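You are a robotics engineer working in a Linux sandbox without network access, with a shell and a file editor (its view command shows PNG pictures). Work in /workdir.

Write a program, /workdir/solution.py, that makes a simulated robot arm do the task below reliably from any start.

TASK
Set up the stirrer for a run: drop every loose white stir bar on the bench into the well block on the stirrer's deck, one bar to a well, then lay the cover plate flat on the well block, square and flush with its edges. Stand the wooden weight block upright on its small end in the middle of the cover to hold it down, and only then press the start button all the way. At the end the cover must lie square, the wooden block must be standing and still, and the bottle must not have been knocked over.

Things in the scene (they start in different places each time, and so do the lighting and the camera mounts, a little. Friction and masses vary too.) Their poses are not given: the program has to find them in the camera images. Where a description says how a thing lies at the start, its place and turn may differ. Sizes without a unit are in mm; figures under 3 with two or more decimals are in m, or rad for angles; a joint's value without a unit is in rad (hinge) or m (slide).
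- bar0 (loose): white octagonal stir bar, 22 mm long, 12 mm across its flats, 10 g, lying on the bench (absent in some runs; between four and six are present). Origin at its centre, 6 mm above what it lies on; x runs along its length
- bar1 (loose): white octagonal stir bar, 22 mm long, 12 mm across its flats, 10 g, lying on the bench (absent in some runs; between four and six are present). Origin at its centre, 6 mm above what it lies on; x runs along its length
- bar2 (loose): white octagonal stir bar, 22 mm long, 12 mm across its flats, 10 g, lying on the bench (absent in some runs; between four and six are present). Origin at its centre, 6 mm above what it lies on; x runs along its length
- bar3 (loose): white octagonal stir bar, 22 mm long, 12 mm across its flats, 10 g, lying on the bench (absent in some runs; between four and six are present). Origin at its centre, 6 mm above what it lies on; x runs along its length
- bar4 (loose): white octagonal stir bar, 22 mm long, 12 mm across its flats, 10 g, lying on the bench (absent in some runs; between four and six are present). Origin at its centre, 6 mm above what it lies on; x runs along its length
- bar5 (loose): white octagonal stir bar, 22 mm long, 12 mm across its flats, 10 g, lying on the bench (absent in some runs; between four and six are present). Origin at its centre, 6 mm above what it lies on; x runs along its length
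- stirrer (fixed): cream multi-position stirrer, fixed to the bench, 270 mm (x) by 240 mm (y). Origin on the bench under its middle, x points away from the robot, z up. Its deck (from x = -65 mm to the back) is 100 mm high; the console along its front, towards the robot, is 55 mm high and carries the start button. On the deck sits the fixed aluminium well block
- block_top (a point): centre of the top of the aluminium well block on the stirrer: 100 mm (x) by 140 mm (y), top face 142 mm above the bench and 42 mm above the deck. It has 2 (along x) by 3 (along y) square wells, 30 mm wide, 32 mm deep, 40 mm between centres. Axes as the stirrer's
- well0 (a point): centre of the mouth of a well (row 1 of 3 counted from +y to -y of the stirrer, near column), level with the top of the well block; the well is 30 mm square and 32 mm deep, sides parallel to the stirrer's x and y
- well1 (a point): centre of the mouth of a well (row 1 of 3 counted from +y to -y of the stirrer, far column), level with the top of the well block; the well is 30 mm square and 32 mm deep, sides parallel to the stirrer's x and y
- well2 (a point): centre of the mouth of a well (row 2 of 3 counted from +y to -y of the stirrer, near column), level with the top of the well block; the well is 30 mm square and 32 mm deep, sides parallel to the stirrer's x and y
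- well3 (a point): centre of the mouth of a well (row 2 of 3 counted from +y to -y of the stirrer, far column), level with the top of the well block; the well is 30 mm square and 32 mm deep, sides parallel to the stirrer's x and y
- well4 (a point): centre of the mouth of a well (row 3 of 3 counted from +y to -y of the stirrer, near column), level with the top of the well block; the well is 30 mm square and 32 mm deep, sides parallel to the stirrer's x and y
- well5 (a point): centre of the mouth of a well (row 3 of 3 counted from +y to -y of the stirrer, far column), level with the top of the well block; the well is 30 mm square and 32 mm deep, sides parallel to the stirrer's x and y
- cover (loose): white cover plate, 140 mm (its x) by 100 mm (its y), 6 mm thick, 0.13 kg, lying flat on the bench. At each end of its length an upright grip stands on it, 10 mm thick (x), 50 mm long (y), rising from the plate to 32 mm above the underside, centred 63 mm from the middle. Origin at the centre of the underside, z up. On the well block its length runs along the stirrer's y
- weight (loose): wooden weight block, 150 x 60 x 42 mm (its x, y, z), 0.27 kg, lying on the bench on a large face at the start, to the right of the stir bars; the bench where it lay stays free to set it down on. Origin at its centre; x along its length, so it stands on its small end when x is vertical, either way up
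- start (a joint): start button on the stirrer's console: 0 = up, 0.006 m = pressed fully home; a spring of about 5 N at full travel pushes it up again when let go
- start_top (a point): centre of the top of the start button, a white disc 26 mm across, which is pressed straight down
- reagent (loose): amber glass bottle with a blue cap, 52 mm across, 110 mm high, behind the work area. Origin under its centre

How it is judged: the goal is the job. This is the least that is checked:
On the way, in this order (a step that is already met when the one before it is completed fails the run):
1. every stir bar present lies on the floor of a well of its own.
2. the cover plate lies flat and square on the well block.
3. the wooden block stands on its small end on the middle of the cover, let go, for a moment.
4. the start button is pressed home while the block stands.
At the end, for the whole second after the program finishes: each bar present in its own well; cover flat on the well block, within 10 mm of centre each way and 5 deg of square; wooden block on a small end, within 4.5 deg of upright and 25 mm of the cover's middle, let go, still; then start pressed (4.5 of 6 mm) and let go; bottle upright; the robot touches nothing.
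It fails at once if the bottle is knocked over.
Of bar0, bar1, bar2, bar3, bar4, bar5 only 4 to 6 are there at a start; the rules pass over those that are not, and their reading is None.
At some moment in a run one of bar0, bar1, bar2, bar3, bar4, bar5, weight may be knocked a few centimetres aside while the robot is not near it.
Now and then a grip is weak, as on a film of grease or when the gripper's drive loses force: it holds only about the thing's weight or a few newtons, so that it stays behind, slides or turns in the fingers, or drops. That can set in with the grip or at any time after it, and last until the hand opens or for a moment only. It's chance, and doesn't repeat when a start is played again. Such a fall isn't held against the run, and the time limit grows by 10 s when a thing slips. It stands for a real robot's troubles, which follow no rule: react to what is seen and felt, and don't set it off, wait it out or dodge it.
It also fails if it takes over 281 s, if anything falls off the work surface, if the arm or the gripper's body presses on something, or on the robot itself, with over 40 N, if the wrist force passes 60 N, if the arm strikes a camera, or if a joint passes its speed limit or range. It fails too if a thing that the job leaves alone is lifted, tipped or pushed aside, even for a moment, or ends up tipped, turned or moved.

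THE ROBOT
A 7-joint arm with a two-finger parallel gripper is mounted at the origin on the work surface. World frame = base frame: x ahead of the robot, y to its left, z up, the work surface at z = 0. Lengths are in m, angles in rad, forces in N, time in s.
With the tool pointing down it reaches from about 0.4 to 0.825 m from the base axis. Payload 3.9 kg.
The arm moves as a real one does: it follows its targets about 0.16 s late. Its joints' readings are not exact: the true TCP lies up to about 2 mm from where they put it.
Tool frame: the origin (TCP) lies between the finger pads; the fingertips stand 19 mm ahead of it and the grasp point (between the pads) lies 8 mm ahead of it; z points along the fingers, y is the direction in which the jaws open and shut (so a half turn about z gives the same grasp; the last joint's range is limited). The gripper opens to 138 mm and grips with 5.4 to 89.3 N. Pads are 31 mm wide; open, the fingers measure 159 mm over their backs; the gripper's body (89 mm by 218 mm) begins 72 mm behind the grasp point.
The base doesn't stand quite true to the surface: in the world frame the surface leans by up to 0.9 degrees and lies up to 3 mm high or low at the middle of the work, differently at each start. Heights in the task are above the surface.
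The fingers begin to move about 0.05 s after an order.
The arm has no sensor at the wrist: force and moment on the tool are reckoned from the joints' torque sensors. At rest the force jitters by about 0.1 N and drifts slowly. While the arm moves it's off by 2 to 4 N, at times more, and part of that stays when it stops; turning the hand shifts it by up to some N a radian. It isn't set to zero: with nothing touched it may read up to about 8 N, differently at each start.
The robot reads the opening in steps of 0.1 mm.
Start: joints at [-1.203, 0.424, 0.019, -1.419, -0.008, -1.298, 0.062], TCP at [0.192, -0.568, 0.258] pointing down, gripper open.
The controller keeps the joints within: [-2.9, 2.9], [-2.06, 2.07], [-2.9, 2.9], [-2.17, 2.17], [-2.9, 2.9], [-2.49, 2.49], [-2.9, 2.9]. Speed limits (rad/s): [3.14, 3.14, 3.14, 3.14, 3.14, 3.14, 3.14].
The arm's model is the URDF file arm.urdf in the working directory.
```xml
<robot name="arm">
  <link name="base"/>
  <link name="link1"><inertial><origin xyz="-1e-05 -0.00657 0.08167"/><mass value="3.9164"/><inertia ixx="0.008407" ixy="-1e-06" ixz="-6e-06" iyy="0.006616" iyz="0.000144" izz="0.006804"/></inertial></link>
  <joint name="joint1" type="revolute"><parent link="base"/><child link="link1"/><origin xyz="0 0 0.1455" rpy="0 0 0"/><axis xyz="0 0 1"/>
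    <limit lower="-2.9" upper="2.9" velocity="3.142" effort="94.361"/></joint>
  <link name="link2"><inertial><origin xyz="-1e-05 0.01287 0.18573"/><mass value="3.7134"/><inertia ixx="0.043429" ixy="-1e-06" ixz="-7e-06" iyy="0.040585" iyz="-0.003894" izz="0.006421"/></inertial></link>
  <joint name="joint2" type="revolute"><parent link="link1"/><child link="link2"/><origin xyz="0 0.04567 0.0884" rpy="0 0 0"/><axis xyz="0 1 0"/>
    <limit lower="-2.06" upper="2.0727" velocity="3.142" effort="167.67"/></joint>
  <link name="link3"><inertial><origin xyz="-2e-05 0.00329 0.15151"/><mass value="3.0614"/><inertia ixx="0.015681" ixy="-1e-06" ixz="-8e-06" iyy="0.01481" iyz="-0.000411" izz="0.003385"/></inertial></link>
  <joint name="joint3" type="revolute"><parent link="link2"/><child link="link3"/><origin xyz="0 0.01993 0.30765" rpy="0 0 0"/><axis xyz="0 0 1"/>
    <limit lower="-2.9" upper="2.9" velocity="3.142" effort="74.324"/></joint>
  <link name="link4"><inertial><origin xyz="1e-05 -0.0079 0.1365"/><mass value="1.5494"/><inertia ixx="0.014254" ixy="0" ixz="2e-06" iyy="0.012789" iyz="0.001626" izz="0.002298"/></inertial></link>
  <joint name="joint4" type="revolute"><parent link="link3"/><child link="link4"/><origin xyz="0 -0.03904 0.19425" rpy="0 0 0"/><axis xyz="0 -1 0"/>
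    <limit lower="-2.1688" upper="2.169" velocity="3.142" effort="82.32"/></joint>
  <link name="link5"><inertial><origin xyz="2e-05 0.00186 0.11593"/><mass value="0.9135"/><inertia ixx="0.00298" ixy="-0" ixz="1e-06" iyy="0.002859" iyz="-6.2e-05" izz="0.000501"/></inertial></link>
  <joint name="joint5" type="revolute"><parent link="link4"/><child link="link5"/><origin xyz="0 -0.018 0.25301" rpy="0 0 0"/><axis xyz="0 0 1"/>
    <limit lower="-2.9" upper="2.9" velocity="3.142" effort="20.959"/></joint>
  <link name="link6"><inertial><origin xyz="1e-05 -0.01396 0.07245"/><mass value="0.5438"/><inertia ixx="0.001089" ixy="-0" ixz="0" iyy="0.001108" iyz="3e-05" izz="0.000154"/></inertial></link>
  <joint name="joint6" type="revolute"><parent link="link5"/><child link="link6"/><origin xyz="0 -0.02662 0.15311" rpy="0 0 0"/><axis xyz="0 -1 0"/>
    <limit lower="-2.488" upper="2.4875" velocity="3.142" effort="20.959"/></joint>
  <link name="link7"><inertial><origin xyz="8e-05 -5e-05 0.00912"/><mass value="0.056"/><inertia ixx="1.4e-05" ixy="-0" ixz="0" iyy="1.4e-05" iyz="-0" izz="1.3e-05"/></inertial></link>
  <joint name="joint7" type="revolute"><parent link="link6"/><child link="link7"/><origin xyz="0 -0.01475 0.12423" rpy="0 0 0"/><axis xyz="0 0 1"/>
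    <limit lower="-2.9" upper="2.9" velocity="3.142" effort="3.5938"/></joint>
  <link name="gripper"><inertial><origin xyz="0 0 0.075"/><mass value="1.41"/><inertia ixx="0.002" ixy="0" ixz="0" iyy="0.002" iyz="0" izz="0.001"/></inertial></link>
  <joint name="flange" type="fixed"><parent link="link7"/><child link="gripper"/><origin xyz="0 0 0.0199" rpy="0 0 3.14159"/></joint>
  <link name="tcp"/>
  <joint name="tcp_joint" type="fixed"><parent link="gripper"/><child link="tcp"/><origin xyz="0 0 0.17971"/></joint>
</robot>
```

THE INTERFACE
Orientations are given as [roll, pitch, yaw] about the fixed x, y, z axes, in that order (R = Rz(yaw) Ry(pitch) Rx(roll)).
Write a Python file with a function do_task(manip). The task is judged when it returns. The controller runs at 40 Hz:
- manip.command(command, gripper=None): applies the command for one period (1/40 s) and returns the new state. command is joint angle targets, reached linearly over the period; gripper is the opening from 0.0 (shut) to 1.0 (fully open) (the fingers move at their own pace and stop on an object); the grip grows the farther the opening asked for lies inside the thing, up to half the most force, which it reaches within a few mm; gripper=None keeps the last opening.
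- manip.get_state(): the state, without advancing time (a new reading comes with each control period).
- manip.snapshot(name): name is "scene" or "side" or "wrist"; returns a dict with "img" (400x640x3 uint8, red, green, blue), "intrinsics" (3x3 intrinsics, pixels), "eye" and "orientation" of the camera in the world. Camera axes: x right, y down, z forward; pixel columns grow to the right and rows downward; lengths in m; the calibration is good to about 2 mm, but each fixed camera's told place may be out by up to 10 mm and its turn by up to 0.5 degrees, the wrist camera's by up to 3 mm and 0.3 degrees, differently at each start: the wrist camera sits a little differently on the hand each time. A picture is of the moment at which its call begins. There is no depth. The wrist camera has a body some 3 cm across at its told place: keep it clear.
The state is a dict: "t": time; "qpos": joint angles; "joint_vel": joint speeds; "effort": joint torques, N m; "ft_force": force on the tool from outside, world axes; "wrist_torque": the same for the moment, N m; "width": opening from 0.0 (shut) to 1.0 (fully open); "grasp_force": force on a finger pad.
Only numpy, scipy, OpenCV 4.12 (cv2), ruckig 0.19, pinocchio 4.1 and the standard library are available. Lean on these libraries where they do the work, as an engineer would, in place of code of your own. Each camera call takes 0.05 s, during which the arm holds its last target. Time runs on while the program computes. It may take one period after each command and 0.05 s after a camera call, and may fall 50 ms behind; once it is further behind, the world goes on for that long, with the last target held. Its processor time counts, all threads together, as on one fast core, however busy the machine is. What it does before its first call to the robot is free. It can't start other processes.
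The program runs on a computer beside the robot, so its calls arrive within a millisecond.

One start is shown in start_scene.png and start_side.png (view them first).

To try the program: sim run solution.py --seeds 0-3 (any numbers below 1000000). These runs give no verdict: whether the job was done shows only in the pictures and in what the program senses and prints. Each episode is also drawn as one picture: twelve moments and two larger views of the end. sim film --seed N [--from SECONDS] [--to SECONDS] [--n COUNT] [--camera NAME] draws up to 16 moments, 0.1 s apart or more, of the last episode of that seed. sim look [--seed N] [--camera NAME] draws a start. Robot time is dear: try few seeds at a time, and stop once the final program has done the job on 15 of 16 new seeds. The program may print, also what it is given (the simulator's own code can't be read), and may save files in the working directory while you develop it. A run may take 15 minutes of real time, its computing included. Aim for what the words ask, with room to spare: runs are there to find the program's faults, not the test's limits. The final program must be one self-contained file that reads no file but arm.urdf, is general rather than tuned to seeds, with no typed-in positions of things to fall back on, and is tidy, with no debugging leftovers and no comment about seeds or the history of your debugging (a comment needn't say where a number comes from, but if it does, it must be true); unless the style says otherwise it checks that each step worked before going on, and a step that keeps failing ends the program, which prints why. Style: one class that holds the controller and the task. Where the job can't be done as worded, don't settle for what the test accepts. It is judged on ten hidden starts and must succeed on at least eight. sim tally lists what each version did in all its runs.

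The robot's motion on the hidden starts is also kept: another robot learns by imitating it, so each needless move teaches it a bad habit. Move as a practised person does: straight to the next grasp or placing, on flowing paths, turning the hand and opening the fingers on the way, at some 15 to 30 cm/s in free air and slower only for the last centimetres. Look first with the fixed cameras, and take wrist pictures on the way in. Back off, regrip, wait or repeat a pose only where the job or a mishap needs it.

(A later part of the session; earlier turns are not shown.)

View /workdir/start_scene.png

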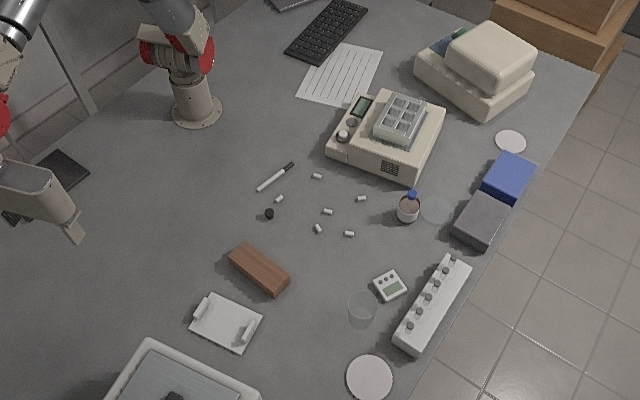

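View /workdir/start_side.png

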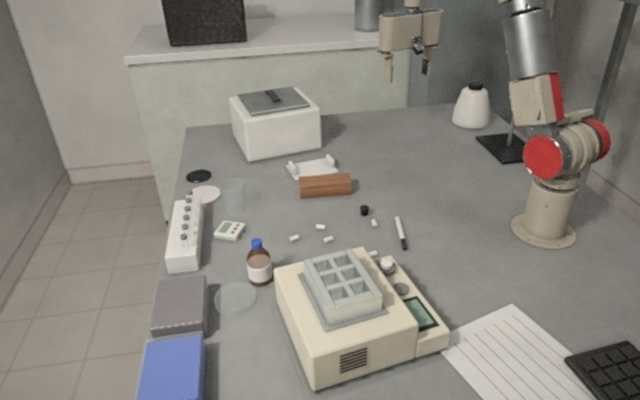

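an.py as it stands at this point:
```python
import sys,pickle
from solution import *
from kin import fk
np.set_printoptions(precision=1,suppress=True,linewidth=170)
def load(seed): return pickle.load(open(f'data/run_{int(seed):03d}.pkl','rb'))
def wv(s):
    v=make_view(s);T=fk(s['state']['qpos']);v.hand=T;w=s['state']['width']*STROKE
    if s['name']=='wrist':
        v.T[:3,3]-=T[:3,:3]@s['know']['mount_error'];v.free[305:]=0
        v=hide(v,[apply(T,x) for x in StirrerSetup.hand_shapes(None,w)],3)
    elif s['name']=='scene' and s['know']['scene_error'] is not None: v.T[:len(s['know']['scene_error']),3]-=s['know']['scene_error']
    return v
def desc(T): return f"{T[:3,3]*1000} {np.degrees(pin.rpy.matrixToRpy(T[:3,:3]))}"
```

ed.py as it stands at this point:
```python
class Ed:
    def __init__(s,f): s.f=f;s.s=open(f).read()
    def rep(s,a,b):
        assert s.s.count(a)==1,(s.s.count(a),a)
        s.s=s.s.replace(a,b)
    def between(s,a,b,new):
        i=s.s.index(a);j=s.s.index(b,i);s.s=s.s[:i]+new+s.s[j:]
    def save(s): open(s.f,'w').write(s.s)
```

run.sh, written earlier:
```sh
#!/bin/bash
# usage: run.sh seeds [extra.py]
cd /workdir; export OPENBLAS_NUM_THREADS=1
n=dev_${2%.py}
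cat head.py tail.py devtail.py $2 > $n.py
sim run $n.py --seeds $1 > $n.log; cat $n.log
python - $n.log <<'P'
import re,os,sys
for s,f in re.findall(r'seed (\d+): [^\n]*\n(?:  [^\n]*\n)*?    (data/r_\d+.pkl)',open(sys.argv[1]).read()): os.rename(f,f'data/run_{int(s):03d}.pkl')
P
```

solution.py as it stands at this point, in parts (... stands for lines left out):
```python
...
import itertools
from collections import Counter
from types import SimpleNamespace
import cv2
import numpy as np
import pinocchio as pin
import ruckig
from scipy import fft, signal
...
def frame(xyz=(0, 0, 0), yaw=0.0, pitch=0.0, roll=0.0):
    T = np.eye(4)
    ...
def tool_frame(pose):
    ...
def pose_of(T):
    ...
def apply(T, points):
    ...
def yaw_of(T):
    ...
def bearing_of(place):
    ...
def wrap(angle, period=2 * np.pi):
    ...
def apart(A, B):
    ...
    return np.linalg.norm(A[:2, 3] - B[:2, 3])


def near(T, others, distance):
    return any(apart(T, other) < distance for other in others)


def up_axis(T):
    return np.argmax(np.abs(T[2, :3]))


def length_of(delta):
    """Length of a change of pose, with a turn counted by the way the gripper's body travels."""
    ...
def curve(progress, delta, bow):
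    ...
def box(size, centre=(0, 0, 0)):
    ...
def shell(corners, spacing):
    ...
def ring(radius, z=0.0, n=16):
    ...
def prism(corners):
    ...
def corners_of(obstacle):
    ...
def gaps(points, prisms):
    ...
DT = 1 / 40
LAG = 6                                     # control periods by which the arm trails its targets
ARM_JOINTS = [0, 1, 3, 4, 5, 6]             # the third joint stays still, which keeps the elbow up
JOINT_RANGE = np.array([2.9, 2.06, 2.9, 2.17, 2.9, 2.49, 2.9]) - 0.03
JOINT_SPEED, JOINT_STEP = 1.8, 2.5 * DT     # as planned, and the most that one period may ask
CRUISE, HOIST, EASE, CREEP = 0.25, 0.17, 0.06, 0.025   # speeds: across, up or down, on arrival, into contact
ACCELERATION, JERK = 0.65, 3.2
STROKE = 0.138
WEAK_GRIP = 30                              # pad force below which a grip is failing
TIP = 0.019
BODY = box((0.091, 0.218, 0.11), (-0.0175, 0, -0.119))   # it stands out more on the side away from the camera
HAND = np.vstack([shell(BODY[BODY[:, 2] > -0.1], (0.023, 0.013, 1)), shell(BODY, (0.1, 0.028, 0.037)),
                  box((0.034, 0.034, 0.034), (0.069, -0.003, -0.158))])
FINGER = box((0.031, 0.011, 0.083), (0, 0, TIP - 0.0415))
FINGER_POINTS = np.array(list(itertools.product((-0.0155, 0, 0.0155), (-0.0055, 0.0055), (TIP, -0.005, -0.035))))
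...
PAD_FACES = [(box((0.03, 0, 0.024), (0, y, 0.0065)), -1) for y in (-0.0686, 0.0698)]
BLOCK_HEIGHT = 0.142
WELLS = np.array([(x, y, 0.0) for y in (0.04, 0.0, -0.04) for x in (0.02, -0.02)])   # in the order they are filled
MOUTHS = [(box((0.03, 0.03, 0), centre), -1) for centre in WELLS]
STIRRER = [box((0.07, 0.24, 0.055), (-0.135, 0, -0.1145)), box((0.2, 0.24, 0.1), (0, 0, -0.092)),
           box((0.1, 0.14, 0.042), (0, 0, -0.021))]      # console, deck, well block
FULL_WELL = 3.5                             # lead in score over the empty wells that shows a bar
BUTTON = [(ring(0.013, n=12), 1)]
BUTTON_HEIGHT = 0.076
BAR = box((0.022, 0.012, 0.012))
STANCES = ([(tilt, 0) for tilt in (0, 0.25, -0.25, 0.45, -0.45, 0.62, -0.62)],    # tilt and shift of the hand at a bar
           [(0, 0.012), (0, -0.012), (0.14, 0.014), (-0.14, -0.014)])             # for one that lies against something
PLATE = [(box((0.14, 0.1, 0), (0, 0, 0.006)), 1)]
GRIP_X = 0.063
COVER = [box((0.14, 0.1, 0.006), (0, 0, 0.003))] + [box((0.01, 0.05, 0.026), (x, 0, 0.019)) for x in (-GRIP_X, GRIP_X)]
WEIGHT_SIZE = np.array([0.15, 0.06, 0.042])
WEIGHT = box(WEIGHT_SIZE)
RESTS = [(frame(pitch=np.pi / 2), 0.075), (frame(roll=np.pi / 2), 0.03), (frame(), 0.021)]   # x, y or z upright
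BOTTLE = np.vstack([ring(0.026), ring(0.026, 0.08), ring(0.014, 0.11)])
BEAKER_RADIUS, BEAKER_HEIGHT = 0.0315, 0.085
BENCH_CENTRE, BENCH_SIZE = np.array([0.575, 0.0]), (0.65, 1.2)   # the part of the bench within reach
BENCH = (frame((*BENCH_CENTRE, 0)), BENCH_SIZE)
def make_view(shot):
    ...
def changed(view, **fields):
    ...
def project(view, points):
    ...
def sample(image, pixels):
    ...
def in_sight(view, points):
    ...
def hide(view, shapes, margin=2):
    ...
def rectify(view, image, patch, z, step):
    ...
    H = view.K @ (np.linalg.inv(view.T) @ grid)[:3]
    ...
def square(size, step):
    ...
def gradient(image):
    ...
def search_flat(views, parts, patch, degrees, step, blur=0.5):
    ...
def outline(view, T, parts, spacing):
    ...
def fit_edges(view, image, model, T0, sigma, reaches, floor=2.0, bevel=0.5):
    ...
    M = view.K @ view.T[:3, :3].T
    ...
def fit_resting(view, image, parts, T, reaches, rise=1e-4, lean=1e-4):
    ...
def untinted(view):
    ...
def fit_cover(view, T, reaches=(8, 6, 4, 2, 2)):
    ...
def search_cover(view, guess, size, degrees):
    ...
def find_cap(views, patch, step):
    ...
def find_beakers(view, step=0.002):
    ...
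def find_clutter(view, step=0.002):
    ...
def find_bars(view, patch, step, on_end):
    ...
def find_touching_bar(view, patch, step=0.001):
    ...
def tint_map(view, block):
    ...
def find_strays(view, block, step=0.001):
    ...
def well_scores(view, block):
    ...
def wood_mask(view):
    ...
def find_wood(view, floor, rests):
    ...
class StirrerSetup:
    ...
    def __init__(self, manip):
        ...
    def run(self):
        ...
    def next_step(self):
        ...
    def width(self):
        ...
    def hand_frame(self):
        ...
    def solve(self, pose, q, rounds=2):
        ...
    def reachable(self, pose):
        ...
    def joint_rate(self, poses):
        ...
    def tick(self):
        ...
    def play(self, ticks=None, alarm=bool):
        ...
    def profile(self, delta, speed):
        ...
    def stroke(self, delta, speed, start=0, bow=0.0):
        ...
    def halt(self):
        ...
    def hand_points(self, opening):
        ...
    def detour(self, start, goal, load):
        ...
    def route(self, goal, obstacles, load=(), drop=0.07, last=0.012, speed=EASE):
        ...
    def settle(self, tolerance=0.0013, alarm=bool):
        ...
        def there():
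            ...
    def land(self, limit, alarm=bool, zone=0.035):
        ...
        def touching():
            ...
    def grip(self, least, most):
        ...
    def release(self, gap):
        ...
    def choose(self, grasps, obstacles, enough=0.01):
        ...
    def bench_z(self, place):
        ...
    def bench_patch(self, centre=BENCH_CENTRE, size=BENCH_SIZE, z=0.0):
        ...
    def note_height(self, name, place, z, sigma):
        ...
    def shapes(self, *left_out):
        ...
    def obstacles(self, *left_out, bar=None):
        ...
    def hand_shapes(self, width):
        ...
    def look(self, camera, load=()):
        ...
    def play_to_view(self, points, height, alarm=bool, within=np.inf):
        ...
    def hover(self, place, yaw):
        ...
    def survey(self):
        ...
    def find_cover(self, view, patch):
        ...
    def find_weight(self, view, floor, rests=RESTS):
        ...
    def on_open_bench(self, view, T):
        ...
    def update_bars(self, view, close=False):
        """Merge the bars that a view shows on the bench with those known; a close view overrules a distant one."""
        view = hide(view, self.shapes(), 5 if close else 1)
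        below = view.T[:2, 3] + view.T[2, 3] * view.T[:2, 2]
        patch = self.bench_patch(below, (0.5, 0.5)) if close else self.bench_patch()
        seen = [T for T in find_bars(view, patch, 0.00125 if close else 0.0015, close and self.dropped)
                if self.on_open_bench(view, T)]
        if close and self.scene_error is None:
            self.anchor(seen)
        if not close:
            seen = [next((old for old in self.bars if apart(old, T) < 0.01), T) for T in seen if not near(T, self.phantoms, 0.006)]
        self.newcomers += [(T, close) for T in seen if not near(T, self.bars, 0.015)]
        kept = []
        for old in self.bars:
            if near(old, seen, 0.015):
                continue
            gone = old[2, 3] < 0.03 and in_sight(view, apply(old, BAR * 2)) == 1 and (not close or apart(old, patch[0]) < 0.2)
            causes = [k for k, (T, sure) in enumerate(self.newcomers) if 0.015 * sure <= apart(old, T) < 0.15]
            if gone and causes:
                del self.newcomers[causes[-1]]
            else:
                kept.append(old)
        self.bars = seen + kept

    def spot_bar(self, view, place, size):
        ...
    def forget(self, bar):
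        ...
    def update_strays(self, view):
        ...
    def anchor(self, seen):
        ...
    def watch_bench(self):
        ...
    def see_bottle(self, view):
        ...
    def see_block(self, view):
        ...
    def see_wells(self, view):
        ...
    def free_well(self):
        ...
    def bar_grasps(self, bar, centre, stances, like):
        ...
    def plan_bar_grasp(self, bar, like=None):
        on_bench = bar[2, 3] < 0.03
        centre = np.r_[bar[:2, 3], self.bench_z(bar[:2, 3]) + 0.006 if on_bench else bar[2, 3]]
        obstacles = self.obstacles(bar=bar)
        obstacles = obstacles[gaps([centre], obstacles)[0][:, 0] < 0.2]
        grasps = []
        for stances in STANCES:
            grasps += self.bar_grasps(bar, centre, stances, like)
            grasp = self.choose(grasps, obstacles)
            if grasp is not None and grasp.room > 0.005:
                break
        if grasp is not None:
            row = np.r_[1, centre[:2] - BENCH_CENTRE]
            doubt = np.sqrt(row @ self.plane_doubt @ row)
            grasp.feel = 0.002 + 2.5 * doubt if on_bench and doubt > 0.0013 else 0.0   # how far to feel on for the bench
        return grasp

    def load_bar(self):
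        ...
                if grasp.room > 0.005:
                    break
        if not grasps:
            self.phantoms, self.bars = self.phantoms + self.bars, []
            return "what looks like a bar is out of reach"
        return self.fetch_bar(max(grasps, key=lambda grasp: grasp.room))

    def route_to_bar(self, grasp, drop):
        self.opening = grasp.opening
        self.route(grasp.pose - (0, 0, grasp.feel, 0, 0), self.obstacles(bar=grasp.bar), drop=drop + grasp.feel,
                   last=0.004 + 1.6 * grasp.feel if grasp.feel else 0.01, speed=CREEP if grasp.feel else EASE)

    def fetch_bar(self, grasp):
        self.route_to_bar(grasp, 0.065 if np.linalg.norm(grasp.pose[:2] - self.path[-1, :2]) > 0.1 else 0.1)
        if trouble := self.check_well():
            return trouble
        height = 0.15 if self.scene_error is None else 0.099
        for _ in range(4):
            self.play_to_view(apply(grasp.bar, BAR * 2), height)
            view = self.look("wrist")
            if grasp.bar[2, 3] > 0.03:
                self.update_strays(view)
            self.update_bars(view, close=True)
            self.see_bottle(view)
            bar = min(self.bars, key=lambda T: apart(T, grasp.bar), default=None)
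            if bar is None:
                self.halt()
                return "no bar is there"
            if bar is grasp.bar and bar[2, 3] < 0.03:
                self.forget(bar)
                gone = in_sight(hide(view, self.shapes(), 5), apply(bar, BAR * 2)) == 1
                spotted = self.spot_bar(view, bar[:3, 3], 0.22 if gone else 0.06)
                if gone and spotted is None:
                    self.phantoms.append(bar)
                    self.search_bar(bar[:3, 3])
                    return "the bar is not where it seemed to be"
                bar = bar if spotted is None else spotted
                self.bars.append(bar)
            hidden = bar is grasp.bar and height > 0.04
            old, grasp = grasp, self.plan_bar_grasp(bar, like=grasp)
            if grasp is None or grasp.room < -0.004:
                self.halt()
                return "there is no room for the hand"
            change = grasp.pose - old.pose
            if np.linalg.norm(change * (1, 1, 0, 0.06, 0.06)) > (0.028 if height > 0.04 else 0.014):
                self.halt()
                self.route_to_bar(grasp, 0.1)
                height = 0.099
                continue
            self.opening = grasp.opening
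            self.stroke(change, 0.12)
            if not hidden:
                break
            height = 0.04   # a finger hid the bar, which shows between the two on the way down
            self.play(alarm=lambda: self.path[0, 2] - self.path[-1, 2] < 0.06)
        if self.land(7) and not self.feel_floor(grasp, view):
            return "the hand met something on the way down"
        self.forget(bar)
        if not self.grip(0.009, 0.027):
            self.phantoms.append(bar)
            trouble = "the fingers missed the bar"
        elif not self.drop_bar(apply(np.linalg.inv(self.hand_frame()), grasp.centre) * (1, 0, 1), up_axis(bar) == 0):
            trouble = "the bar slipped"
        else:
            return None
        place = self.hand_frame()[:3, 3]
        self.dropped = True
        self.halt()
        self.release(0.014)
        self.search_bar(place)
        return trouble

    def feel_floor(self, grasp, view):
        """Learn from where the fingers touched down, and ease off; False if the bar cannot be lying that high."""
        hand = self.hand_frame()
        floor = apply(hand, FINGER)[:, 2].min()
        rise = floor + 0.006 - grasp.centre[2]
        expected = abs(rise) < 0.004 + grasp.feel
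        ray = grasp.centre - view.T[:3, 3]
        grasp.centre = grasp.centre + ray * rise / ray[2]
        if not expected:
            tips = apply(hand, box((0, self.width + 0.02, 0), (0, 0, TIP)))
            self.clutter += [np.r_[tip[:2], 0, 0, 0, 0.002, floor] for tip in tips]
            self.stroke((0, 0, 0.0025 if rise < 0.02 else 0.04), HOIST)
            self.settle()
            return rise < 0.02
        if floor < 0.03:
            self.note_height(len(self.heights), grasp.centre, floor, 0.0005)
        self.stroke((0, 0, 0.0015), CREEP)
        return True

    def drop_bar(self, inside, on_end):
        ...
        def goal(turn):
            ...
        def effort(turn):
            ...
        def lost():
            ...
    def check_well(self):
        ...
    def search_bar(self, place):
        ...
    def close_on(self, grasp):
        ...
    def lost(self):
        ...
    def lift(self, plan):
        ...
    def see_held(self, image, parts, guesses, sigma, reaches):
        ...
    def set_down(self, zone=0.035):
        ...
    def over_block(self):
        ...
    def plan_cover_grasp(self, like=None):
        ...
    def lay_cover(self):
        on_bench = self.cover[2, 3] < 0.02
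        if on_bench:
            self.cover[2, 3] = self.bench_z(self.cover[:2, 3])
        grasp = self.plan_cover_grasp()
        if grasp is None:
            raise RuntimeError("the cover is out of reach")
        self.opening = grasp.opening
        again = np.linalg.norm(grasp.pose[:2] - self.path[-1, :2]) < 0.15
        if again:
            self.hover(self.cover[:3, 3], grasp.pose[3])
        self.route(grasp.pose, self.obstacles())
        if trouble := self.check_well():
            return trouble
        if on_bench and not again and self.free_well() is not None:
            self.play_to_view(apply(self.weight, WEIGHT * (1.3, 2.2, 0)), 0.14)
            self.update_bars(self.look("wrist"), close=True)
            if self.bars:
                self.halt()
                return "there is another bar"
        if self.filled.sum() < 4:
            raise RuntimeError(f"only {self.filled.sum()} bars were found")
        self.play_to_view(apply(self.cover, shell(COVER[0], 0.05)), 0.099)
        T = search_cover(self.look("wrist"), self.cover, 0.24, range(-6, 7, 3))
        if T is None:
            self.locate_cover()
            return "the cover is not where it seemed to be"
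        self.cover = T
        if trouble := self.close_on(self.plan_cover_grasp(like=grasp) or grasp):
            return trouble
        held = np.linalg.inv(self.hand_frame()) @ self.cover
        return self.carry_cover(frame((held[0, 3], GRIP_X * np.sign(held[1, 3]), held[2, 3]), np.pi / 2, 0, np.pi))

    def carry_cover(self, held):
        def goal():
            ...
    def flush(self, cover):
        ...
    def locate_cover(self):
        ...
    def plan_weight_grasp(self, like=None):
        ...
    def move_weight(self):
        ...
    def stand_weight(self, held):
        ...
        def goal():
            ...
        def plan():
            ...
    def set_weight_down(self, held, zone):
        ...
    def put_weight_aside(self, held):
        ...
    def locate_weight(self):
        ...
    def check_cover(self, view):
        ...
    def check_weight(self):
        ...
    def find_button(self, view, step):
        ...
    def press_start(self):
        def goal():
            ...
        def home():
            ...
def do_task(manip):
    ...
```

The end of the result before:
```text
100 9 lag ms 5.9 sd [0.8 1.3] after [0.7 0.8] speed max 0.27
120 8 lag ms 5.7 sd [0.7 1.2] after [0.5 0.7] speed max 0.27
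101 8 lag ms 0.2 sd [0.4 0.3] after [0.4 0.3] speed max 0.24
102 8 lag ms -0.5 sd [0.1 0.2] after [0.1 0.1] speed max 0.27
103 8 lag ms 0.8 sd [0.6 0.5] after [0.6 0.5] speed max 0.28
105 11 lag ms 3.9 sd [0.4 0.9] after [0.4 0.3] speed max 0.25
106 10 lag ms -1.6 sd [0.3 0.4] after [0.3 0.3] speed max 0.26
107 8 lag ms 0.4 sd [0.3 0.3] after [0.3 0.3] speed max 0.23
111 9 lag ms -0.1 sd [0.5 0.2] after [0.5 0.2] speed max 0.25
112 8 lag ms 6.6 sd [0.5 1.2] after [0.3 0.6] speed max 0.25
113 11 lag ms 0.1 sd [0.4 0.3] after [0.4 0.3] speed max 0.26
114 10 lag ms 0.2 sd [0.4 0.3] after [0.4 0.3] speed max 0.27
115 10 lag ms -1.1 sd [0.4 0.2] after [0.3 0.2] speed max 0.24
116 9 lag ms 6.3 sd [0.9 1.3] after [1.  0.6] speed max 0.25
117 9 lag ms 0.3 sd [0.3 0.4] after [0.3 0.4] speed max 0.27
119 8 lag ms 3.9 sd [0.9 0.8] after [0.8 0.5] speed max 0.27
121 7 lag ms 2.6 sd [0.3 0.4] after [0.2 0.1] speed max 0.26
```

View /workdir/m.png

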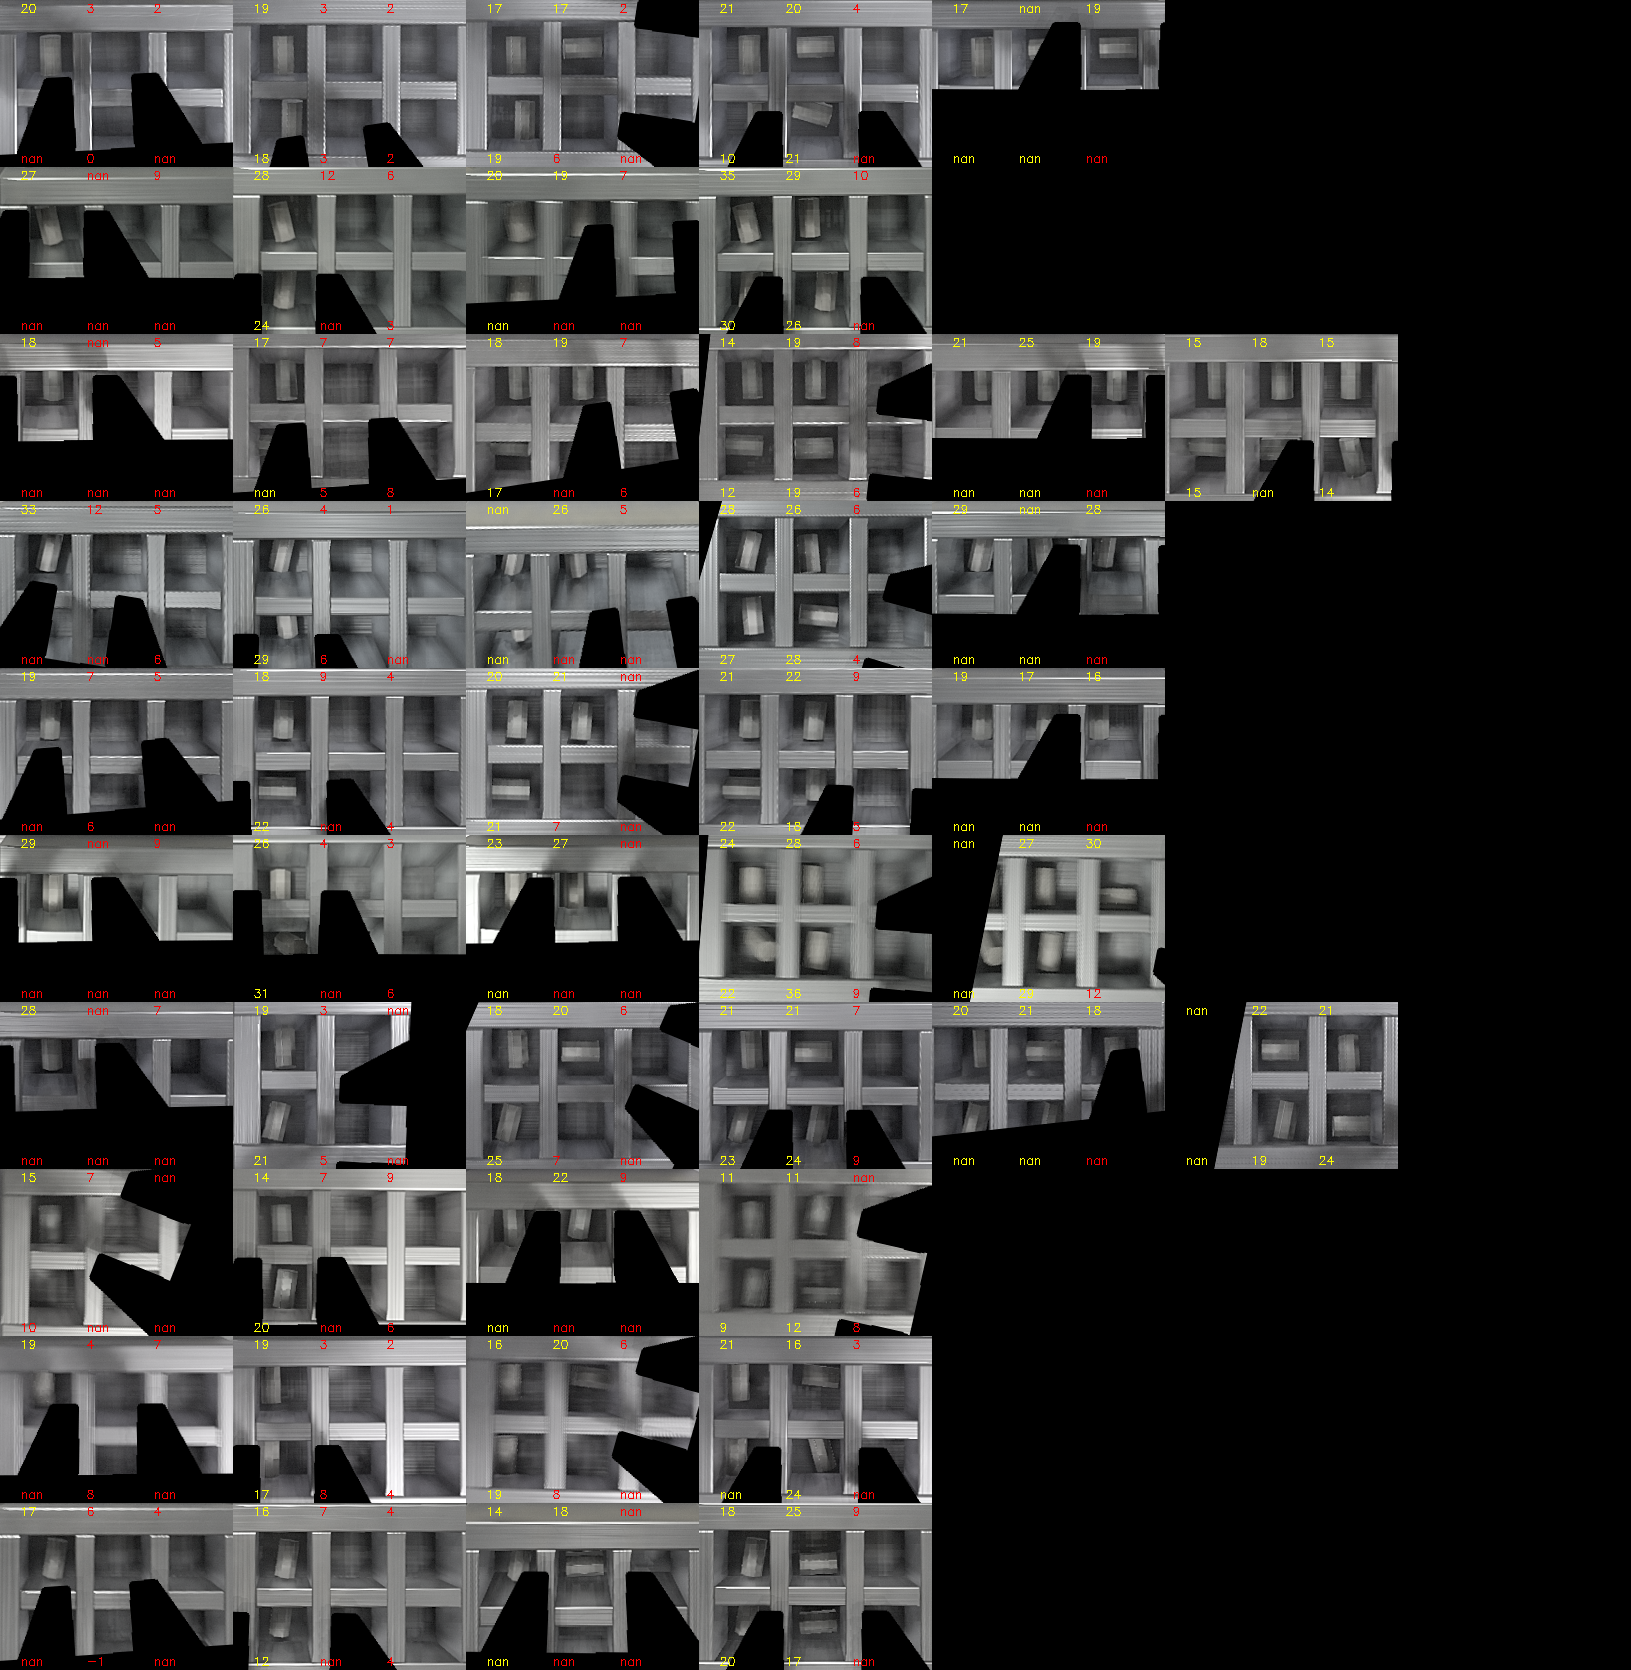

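```bash
cd /workdir && export OPENBLAS_NUM_THREADS=1; sim film --seed 116 --from 12.7 --to 14.2 --n 16 --camera wrist; python show.py 116 8 22; python - <<'E'
from an import *
r=load(116);B=r['shots'][-1]['know']['block']
for c in r['cmd'][::2]:
    if 12.8<c[2]['t']<14 or 10.1<c[2]['t']<10.8: T=np.linalg.inv(B)@fk(c[2]['qpos']);print('%.2f'%c[2]['t'],desc(T),(fk(c[2]['qpos'])[:3,3]-c[3][:3])*1000,'%.1f %.1f'%(c[2]['grasp_force'],c[2]['width']*138))
E
```

View /workdir/m.png

```text
picture: /workdir/pics/part_5_116.png
10.12 [ -20.5 -222.3 -101.4] [178.8 -35.8  28.9] [ 3.5 -2.5 11.3] 0.0 34.3
10.17 [ -21.  -221.7 -104. ] [179.  -35.8  28.6] [ 3.  -2.  10.6] 0.0 34.3
10.22 [ -21.5 -221.2 -106.8] [179.2 -35.7  28.4] [ 2.4 -1.5  9.3] 0.0 34.3
10.27 [ -22.  -220.7 -109.6] [179.4 -35.7  28.2] [ 1.8 -1.1  7.3] 0.0 34.3
10.32 [ -22.5 -220.4 -112.1] [179.5 -35.6  28.1] [ 1.3 -0.9  5. ] 0.0 34.3
10.37 [ -22.8 -220.1 -114. ] [179.7 -35.6  27.9] [ 0.9 -0.7  3.1] 0.0 34.3
10.42 [ -23.1 -219.8 -115.3] [179.7 -35.6  27.8] [ 0.6 -0.5  1.9] 0.0 34.3
10.47 [ -23.2 -219.6 -116. ] [179.8 -35.6  27.8] [ 0.5 -0.3  1.2] 0.0 34.3
10.52 [ -23.3 -219.5 -116.4] [179.8 -35.5  27.7] [ 0.4 -0.2  0.7] 0.0 34.3
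10.57 [ -23.3 -219.4 -116.6] [179.9 -35.5  27.7] [ 0.3 -0.1  0.5] 0.0 28.5
10.62 [ -23.4 -219.4 -116.8] [179.9 -35.5  27.6] [ 0.2 -0.1  0.3] 1.3 17.6
10.67 [ -22.8 -219.5 -116.2] [179.9 -35.6  27.6] [ 0.8 -0.1  0.9] 40.0 10.5
10.72 [ -22.9 -219.6 -116.3] [180.  -35.6  27.5] [ 0.8 -0.2  0.9] 40.5 10.1
10.77 [ -22.9 -219.7 -116.3] [-180.   -35.6   27.4] [ 0.8 -0.3  0.8] 40.6 10.1
12.82 [-30.9  -5.   30.4] [179.6 -33.    2.3] [ -1.1 -45.9  -9.1] 39.7 10.1
12.87 [-30.   12.8  31.5] [179.9 -33.5   0.8] [ -3.1 -28.3  -6. ] 39.7 10.1
12.92 [-31.4  30.4  32. ] [-179.8  -34.     0.6] [ -7.2 -11.2  -3.6] 39.7 10.1
12.97 [-30.1  39.7  32.3] [-179.3  -34.5    0.1] [-7.4 -1.8 -1.8] 39.7 10.1
13.02 [-30.   37.5  30.8] [-179.8  -34.5   -0.6] [-7.  -4.  -1.9] 39.7 10.1
13.07 [-29.9  36.8  29.1] [-179.9  -34.5   -1. ] [-6.7 -4.7 -2.4] 39.7 10.1
13.12 [-27.8  38.1  29.5] [-179.8  -34.8   -1.1] [-4.9 -3.  -0.6] 39.7 10.1
13.17 [-27.6  37.9  28.6] [-180.   -34.9   -1. ] [-4.7 -3.2  0. ] 39.7 10.1
13.22 [-26.2  39.3  28.4] [-179.9  -35.    -0.9] [-3.5 -1.6  0.8] 39.7 10.1
13.27 [-25.   40.6  28.4] [-179.9  -35.2   -0.8] [-2.6 -0.1  1.3] 39.7 10.1
13.32 [-24.3  41.6  27.9] [-179.9  -35.3   -0.7] [-2.   0.9  0.8] 39.7 10.1
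13.37 [-23.7  42.4  27.7] [-179.8  -35.4   -0.6] [-1.5  1.8  0.7] 39.7 10.1
13.42 [-23.2  42.7  27.7] [-179.8  -35.5   -0.5] [-1.1  2.2  0.6] 39.7 10.1
13.47 [-22.9  42.5  27.7] [-179.9  -35.5   -0.5] [-0.8  2.1  0.6] 39.7 10.1
13.52 [-22.5  42.2  27.8] [-179.9  -35.5   -0.5] [-0.3  1.8  0.7] 39.7 10.1
13.57 [-22.3  41.8  27.8] [-179.9  -35.6   -0.5] [-0.1  1.5  0.7] 39.7 10.1
13.62 [-22.1  41.5  27.8] [-179.9  -35.6   -0.5] [0.2 1.3 0.8] 39.7 10.1
13.67 [-22.   41.4  27.9] [-179.9  -35.6   -0.5] [0.3 1.1 0.8] 39.7 10.1
13.72 [-22.4  41.   27.5] [-179.9  -35.6   -0.4] [0.  0.7 0.4] 39.7 10.1
13.77 [-22.6  40.6  27.1] [-180.   -35.5   -0.4] [-0.1  0.3  0.1] 0.0 12.0
13.82 [-22.5  40.4  27.2] [-180.   -35.5   -0.5] [-0.1  0.1  0.1] 0.0 18.3
13.92 [-22.5  40.3  27.2] [-180.   -35.5   -0.5] [ 0.  -0.  -0.4] 0.0 21.6
13.97 [-22.4  40.3  27.2] [-180.   -35.5   -0.5] [ 0.1 -0.  -1.6] 0.0 23.9
```

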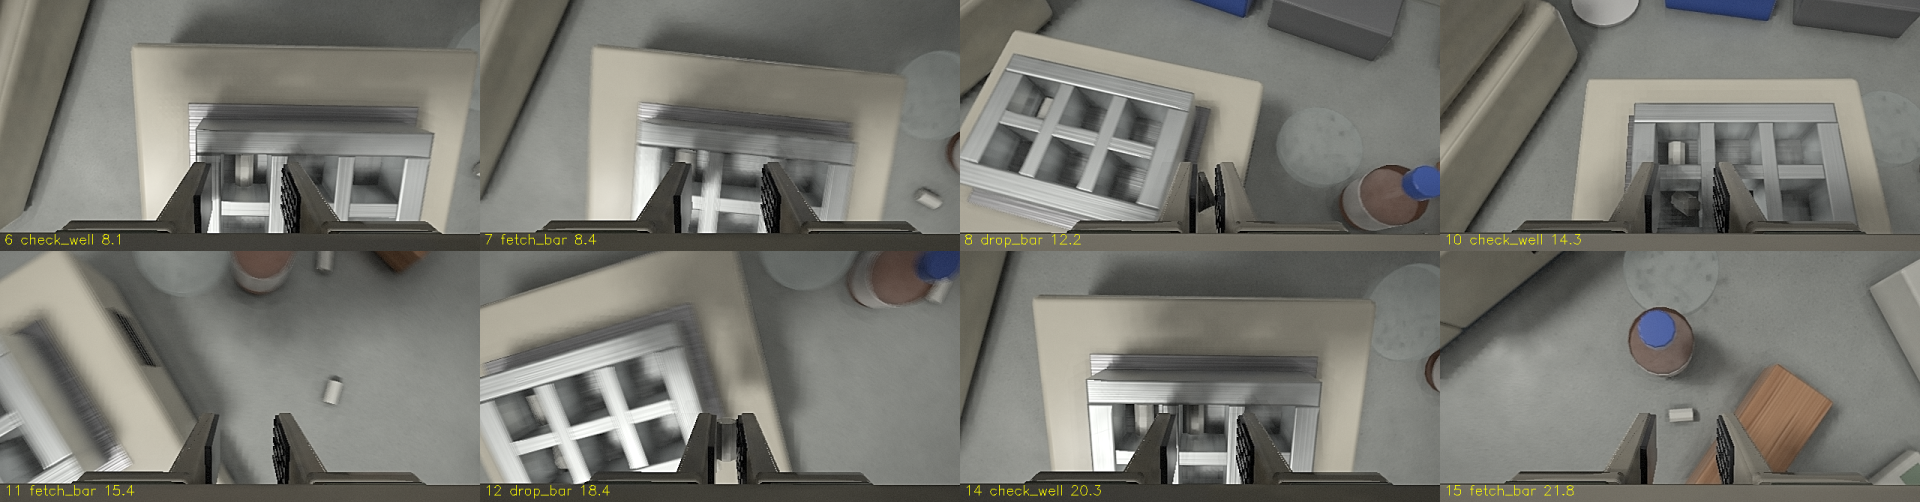

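```bash
cd /workdir && export OPENBLAS_NUM_THREADS=1; python - <<'E'
from an import *
out=[]
for sd in (111,112,113,114,115,116,117,119,120,121):
    r=load(sd);C=r['cmd'];o=[]
    for k,(a,b) in enumerate(zip(C,C[1:])):
        if a[2]['grasp_force']<25<b[2]['grasp_force'] and .06<b[2]['width']<.2:
            s=[s for s in r['shots'] if s['name']=='wrist' and s['state']['t']<b[2]['t']][-1]
            if s['who']=='fetch_bar' and b[2]['t']-s['state']['t']<3:
                d=fk(s['state']['qpos'])[:3,3]-fk(b[2]['qpos'])[:3,3];o.append('%.0f/%.0f t%.1f w%.1f'%(np.hypot(*d[:2])*1000,d[2]*1000,b[3][4],C[k+6][2]['width']*138))
    print(sd,' | '.join(o))
E
```

```text
111 65/137 t0.0 w11.5 | 2/54 t0.0 w11.5 | 37/111 t0.0 w11.5 | 3/53 t0.0 w21.9 | 124/156 t-0.2 w21.0
112 65/142 t0.0 w11.5 | 111/151 t0.0 w11.5 | 34/113 t0.0 w11.5 | 128/156 t0.0 w11.4
113 70/139 t0.0 w11.5 | 184/158 t-0.5 w20.8 | 7/51 t0.0 w11.5 | 35/112 t0.0 w11.5 | 9/54 t0.0 w11.4 | 93/152 t0.0 w11.5 | 94/145 t0.0 w11.2
114 74/153 t0.0 w11.5 | 8/50 t0.2 w10.8 | 28/105 t0.5 w11.1 | 3/68 t0.0 w11.5 | 44/126 t0.0 w11.5
115 80/142 t0.0 w11.5 | 35/109 t0.0 w21.3 | 9/109 t0.0 w21.5 | 5/53 t0.0 w11.5 | 65/136 t0.0 w11.5
116 86/152 t0.0 w11.5 | 232/156 t-0.6 w10.1 | 92/139 t0.0 w11.5 | 11/126 t-0.0 w21.5 | 3/54 t0.0 w11.5
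117 74/139 t0.0 w11.5 | 6/115 t0.0 w21.9 | 37/111 t0.0 w11.5 | 43/136 t0.0 w11.5 | 69/137 t-0.2 w10.9 | 39/111 t0.0 w11.5 | 4/111 t0.0 w11.5
119 74/142 t0.0 w21.5 | 3/112 t-0.2 w10.9 | 112/156 t0.0 w11.5 | 15/113 t-0.3 w11.1
120 84/154 t0.0 w11.5 | 6/54 t0.0 w11.2 | 8/54 t0.0 w11.4 | 44/124 t0.0 w11.4
121 80/154 t0.0 w11.5 | 25/109 t0.0 w11.5 | 6/111 t0.2 w21.3 | 37/114 t0.0 w21.3
```

```bash
cd /workdir && cp head.py head_dbg.py && cp tail.py tail_dbg.py && python - <<'E'
from ed import Ed
import re
e=Ed('tail.py')
e.between("    def route_to_bar","    def feel_floor",'''    def route_to_bar(self, grasp, drop):
        self.opening = grasp.opening
        self.route(grasp.pose - (0, 0, grasp.feel, 0, 0), self.obstacles(bar=grasp.bar), drop=drop + grasp.feel,
                   last=0.004 + 1.6 * grasp.feel if grasp.feel else 0.01, speed=CREEP if grasp.feel else EASE)

    def see_bar(self, view, known):
        """The bar as a wrist picture shows it, also if knocked aside; as known if it is hidden; None if it is gone."""
        if not on_bench(known):
            self.update_strays(view)
        self.update_bars(view, close=True)
        bar = min(self.bars, key=lambda T: apart(T, known), default=None)
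        if bar is known and on_bench(bar):
            self.forget(bar)
            gone = in_sight(hide(view, self.shapes(), 5), apply(bar, BAR * 2)) == 1
            spotted = self.spot_bar(view, bar[:3, 3], 0.22 if gone else 0.06)
            if gone and spotted is None:
                return None
            bar = known if spotted is None else spotted
            self.bars.append(bar)
        return bar

    def fetch_bar(self, grasp):
        self.route_to_bar(grasp, 0.065 if np.linalg.norm(grasp.pose[:2] - self.path[-1, :2]) > 0.1 else 0.1)
        if trouble := self.check_well():
            return trouble
        height = 0.15 if self.scene_error is None else 0.099
        for _ in range(5):
            self.play_to_view(apply(grasp.bar, BAR * 2), height)
            view = self.look("wrist")
            self.see_bottle(view)
            bar = self.see_bar(view, grasp.bar)
            if bar is None:
                self.phantoms.append(grasp.bar)
                self.search_bar(grasp.centre)
                return "the bar is not where it seemed to be"
            old, grasp = grasp, self.plan_bar_grasp(bar, like=grasp)
            if grasp is None or grasp.room < -0.004:
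                self.halt()
                return "there is no room for the hand"
            change = grasp.pose - old.pose
            if np.linalg.norm(change * (1, 1, 0, 0.06, 0.06)) > (0.028 if height > 0.04 else 0.014):
                self.halt()
                self.route_to_bar(grasp, 0.1)
                height = 0.099
                continue
            self.opening = grasp.opening
            self.stroke(change, 0.12)
            if height == 0.04 or (bar is not old.bar and apart(view.hand, bar) < 0.09 and not grasp.pose[4]):
                break
            height = 0.04   # seen poorly or not at all: it shows between the fingers on the way down
            self.play(alarm=lambda: self.path[0, 2] - self.path[-1, 2] < 0.06)
        if self.land(7) and not self.feel_floor(grasp, view):
            return "the hand met something on the way down"
        return self.take_bar(grasp)

    def take_bar(self, grasp):
        self.forget(grasp.bar)
        inside = apply(np.linalg.inv(self.hand_frame()), grasp.centre) * (1, 0, 1)
        if not self.grip(0.009, 0.027):
            self.phantoms.append(grasp.bar)
            trouble = "the fingers missed the bar"
        elif not self.drop_bar(inside, up_axis(grasp.bar) == 0):
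            trouble = "the bar slipped"
        else:
            return None
        place = self.hand_frame()[:3, 3]
        self.dropped = True
        self.halt()
        self.release(0.014)
        self.search_bar(place)
        return trouble

''')
e.rep("gone = old[2, 3] < 0.03 and","gone = on_bench(old) and")
e.rep('''        on_bench = bar[2, 3] < 0.03
        centre = np.r_[bar[:2, 3], self.bench_z(bar[:2, 3]) + 0.006 if on_bench else''','''        centre = np.r_[bar[:2, 3], self.bench_z(bar[:2, 3]) + 0.006 if on_bench(bar) else''')
e.rep("if on_bench and doubt","if on_bench(bar) and doubt")
e.rep("        on_bench = self.cover[2, 3] < 0.02\n        if on_bench:","        if on_bench(self.cover):")
e.rep("if on_bench and not again","if on_bench(self.cover) and not again")
e.s=re.sub(r' *print\("DBG.*\n','',e.s)
e.save()
e=Ed('head.py');e.s=re.sub(r' *print\("DBG.*\n','',e.s)
e.rep("def up_axis","def on_bench(T):\n    return T[2, 3] < 0.03\n\n\ndef up_axis");e.save()
E
export OPENBLAS_NUM_THREADS=1; cat head.py tail.py > solution.py; grep -c DBG solution.py; python fake.py 5; ./run.sh 116,118,122,123 || true
```

```text
0
   grasp room 10 turn 0 tilt -0.62 yaw 68
   grasp room 10 turn 0 tilt -0.62 yaw 68
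Done after 53.2 s.
    [1.2 0.9 0.  1.5 1.6 2.  2.5] [1.2  0.85 0.03 1.98 1.5  1.83 2.25]
q6 -0.66 dev 1
seed 116: ran (57.41 s, 0.06 s of it while the program computed)
  peaks (forces smoothed over 0.04 s; joint_speed as a share of its limit): {'wrist_N': 15.65, 'joint_speed': 0.69}
  printed:
    Done after 55.9 s.
    plane [ 0.0021 -0.0001  0.0034] 2 filled 5 [17.4, 20.1, 17.3, 18.9, 21.1, 0.0]
    weak [(3.9, 12, 34), (17.9, 12, 27), (33.9, 12, 25)] slow [(14.1, 'watch_bench', 80, 2, 18), (20.8, 'watch_bench', 63, 0, 18)]
    data/r_1799224772785463368.pkl
seed 118: ran (59.61 s, 0.08 s of it while the program computed)
  peaks (forces smoothed over 0.04 s; joint_speed as a share of its limit): {'wrist_N': 18.3, 'joint_speed': 0.41}
  printed:
    Done after 58.1 s.
    plane [-0.0008  0.0016  0.0065] 2 filled 5 [19.4, 21.0, 17.6, 15.9, 15.0, 0.0]
    weak [] slow []
    data/r_1799224753138865788.pkl
seed 122: stopped at 82.13 s: the program stopped with an error, or used up its computing time (82.13 s, 0.18 s of it while the program computed)
  peaks (forces smoothed over 0.04 s; joint_speed as a share of its limit): {'wrist_N': 15.73, 'joint_speed': 0.46}
  printed:
    Traceback (most recent call last):
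      File "/workdir/dev_.py", line 1578, in do_task
        pickle.dump(rec, open(f, 'wb'))
        ~~~~~~~~~~~^^^^^^^^^^^^^^^^^^^^
    OSError: [Errno 27] File too large
    48.1 s, press_start: the weight does not stand on the middle of the cover
    51.8 s, move_weight: the weight is not where it seemed to be
    53.5 s, move_weight: the weight has moved
    56.4 s, move_weight: the weight is not where it seemed to be
    60.0 s, move_weight: the weight is not where it seemed to be
    63.7 s, move_weight: the weight is not where it seemed to be
    67.3 s, move_weight: the weight is not where it seemed to be
    71.1 s, move_weight: the weight is not where it seemed to be
    74.7 s, move_weight: the weight is not where it seemed to be
    78.3 s, move_weight: the weight is not where it seemed to be
    81.9 s, move_weight: the weight is not where it seemed to be
    Traceback (most recent call last):
      File "/workdir/dev_.py", line 1569, in do_task
        job.run()
        ~~~~~~~^^
      File "/workdir/dev_.py", line 550, in run
        raise RuntimeError(f"{step.__name__} keeps failing: {trouble}")
    RuntimeError: move_weight keeps failing: the weight is not where it seemed to be
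    
    plane [-0.0007 -0.0004 -0.0016] 2 filled 4 [8.1, 9.5, 13.8, 12.8, 0.0, 0.0]
    weak [] slow []
    data/r_1799224812732609515.pkl
seed 123: ran (53.11 s, 0.33 s of it while the program computed)
  peaks (forces smoothed over 0.04 s; joint_speed as a share of its limit): {'wrist_N': 24.17, 'joint_speed': 0.54}
  printed:
    Done after 51.3 s.
    plane [ 0.0025 -0.0039  0.0066] 3 filled 5 [17.7, 22.3, 19.7, 24.2, 23.9, 0.0]
    weak [] slow [(25.5, 'watch_bench', 63, 0, 21)]
    data/r_1799224751184792190.pkl
seed 116 drawn, picture: /workdir/pics/film_69_116.png
seed 118 drawn, picture: /workdir/pics/film_69_118.png
seed 122 drawn, picture: /workdir/pics/film_69_122.png
seed 123 drawn, picture: /workdir/pics/film_69_123.png
4 run
```

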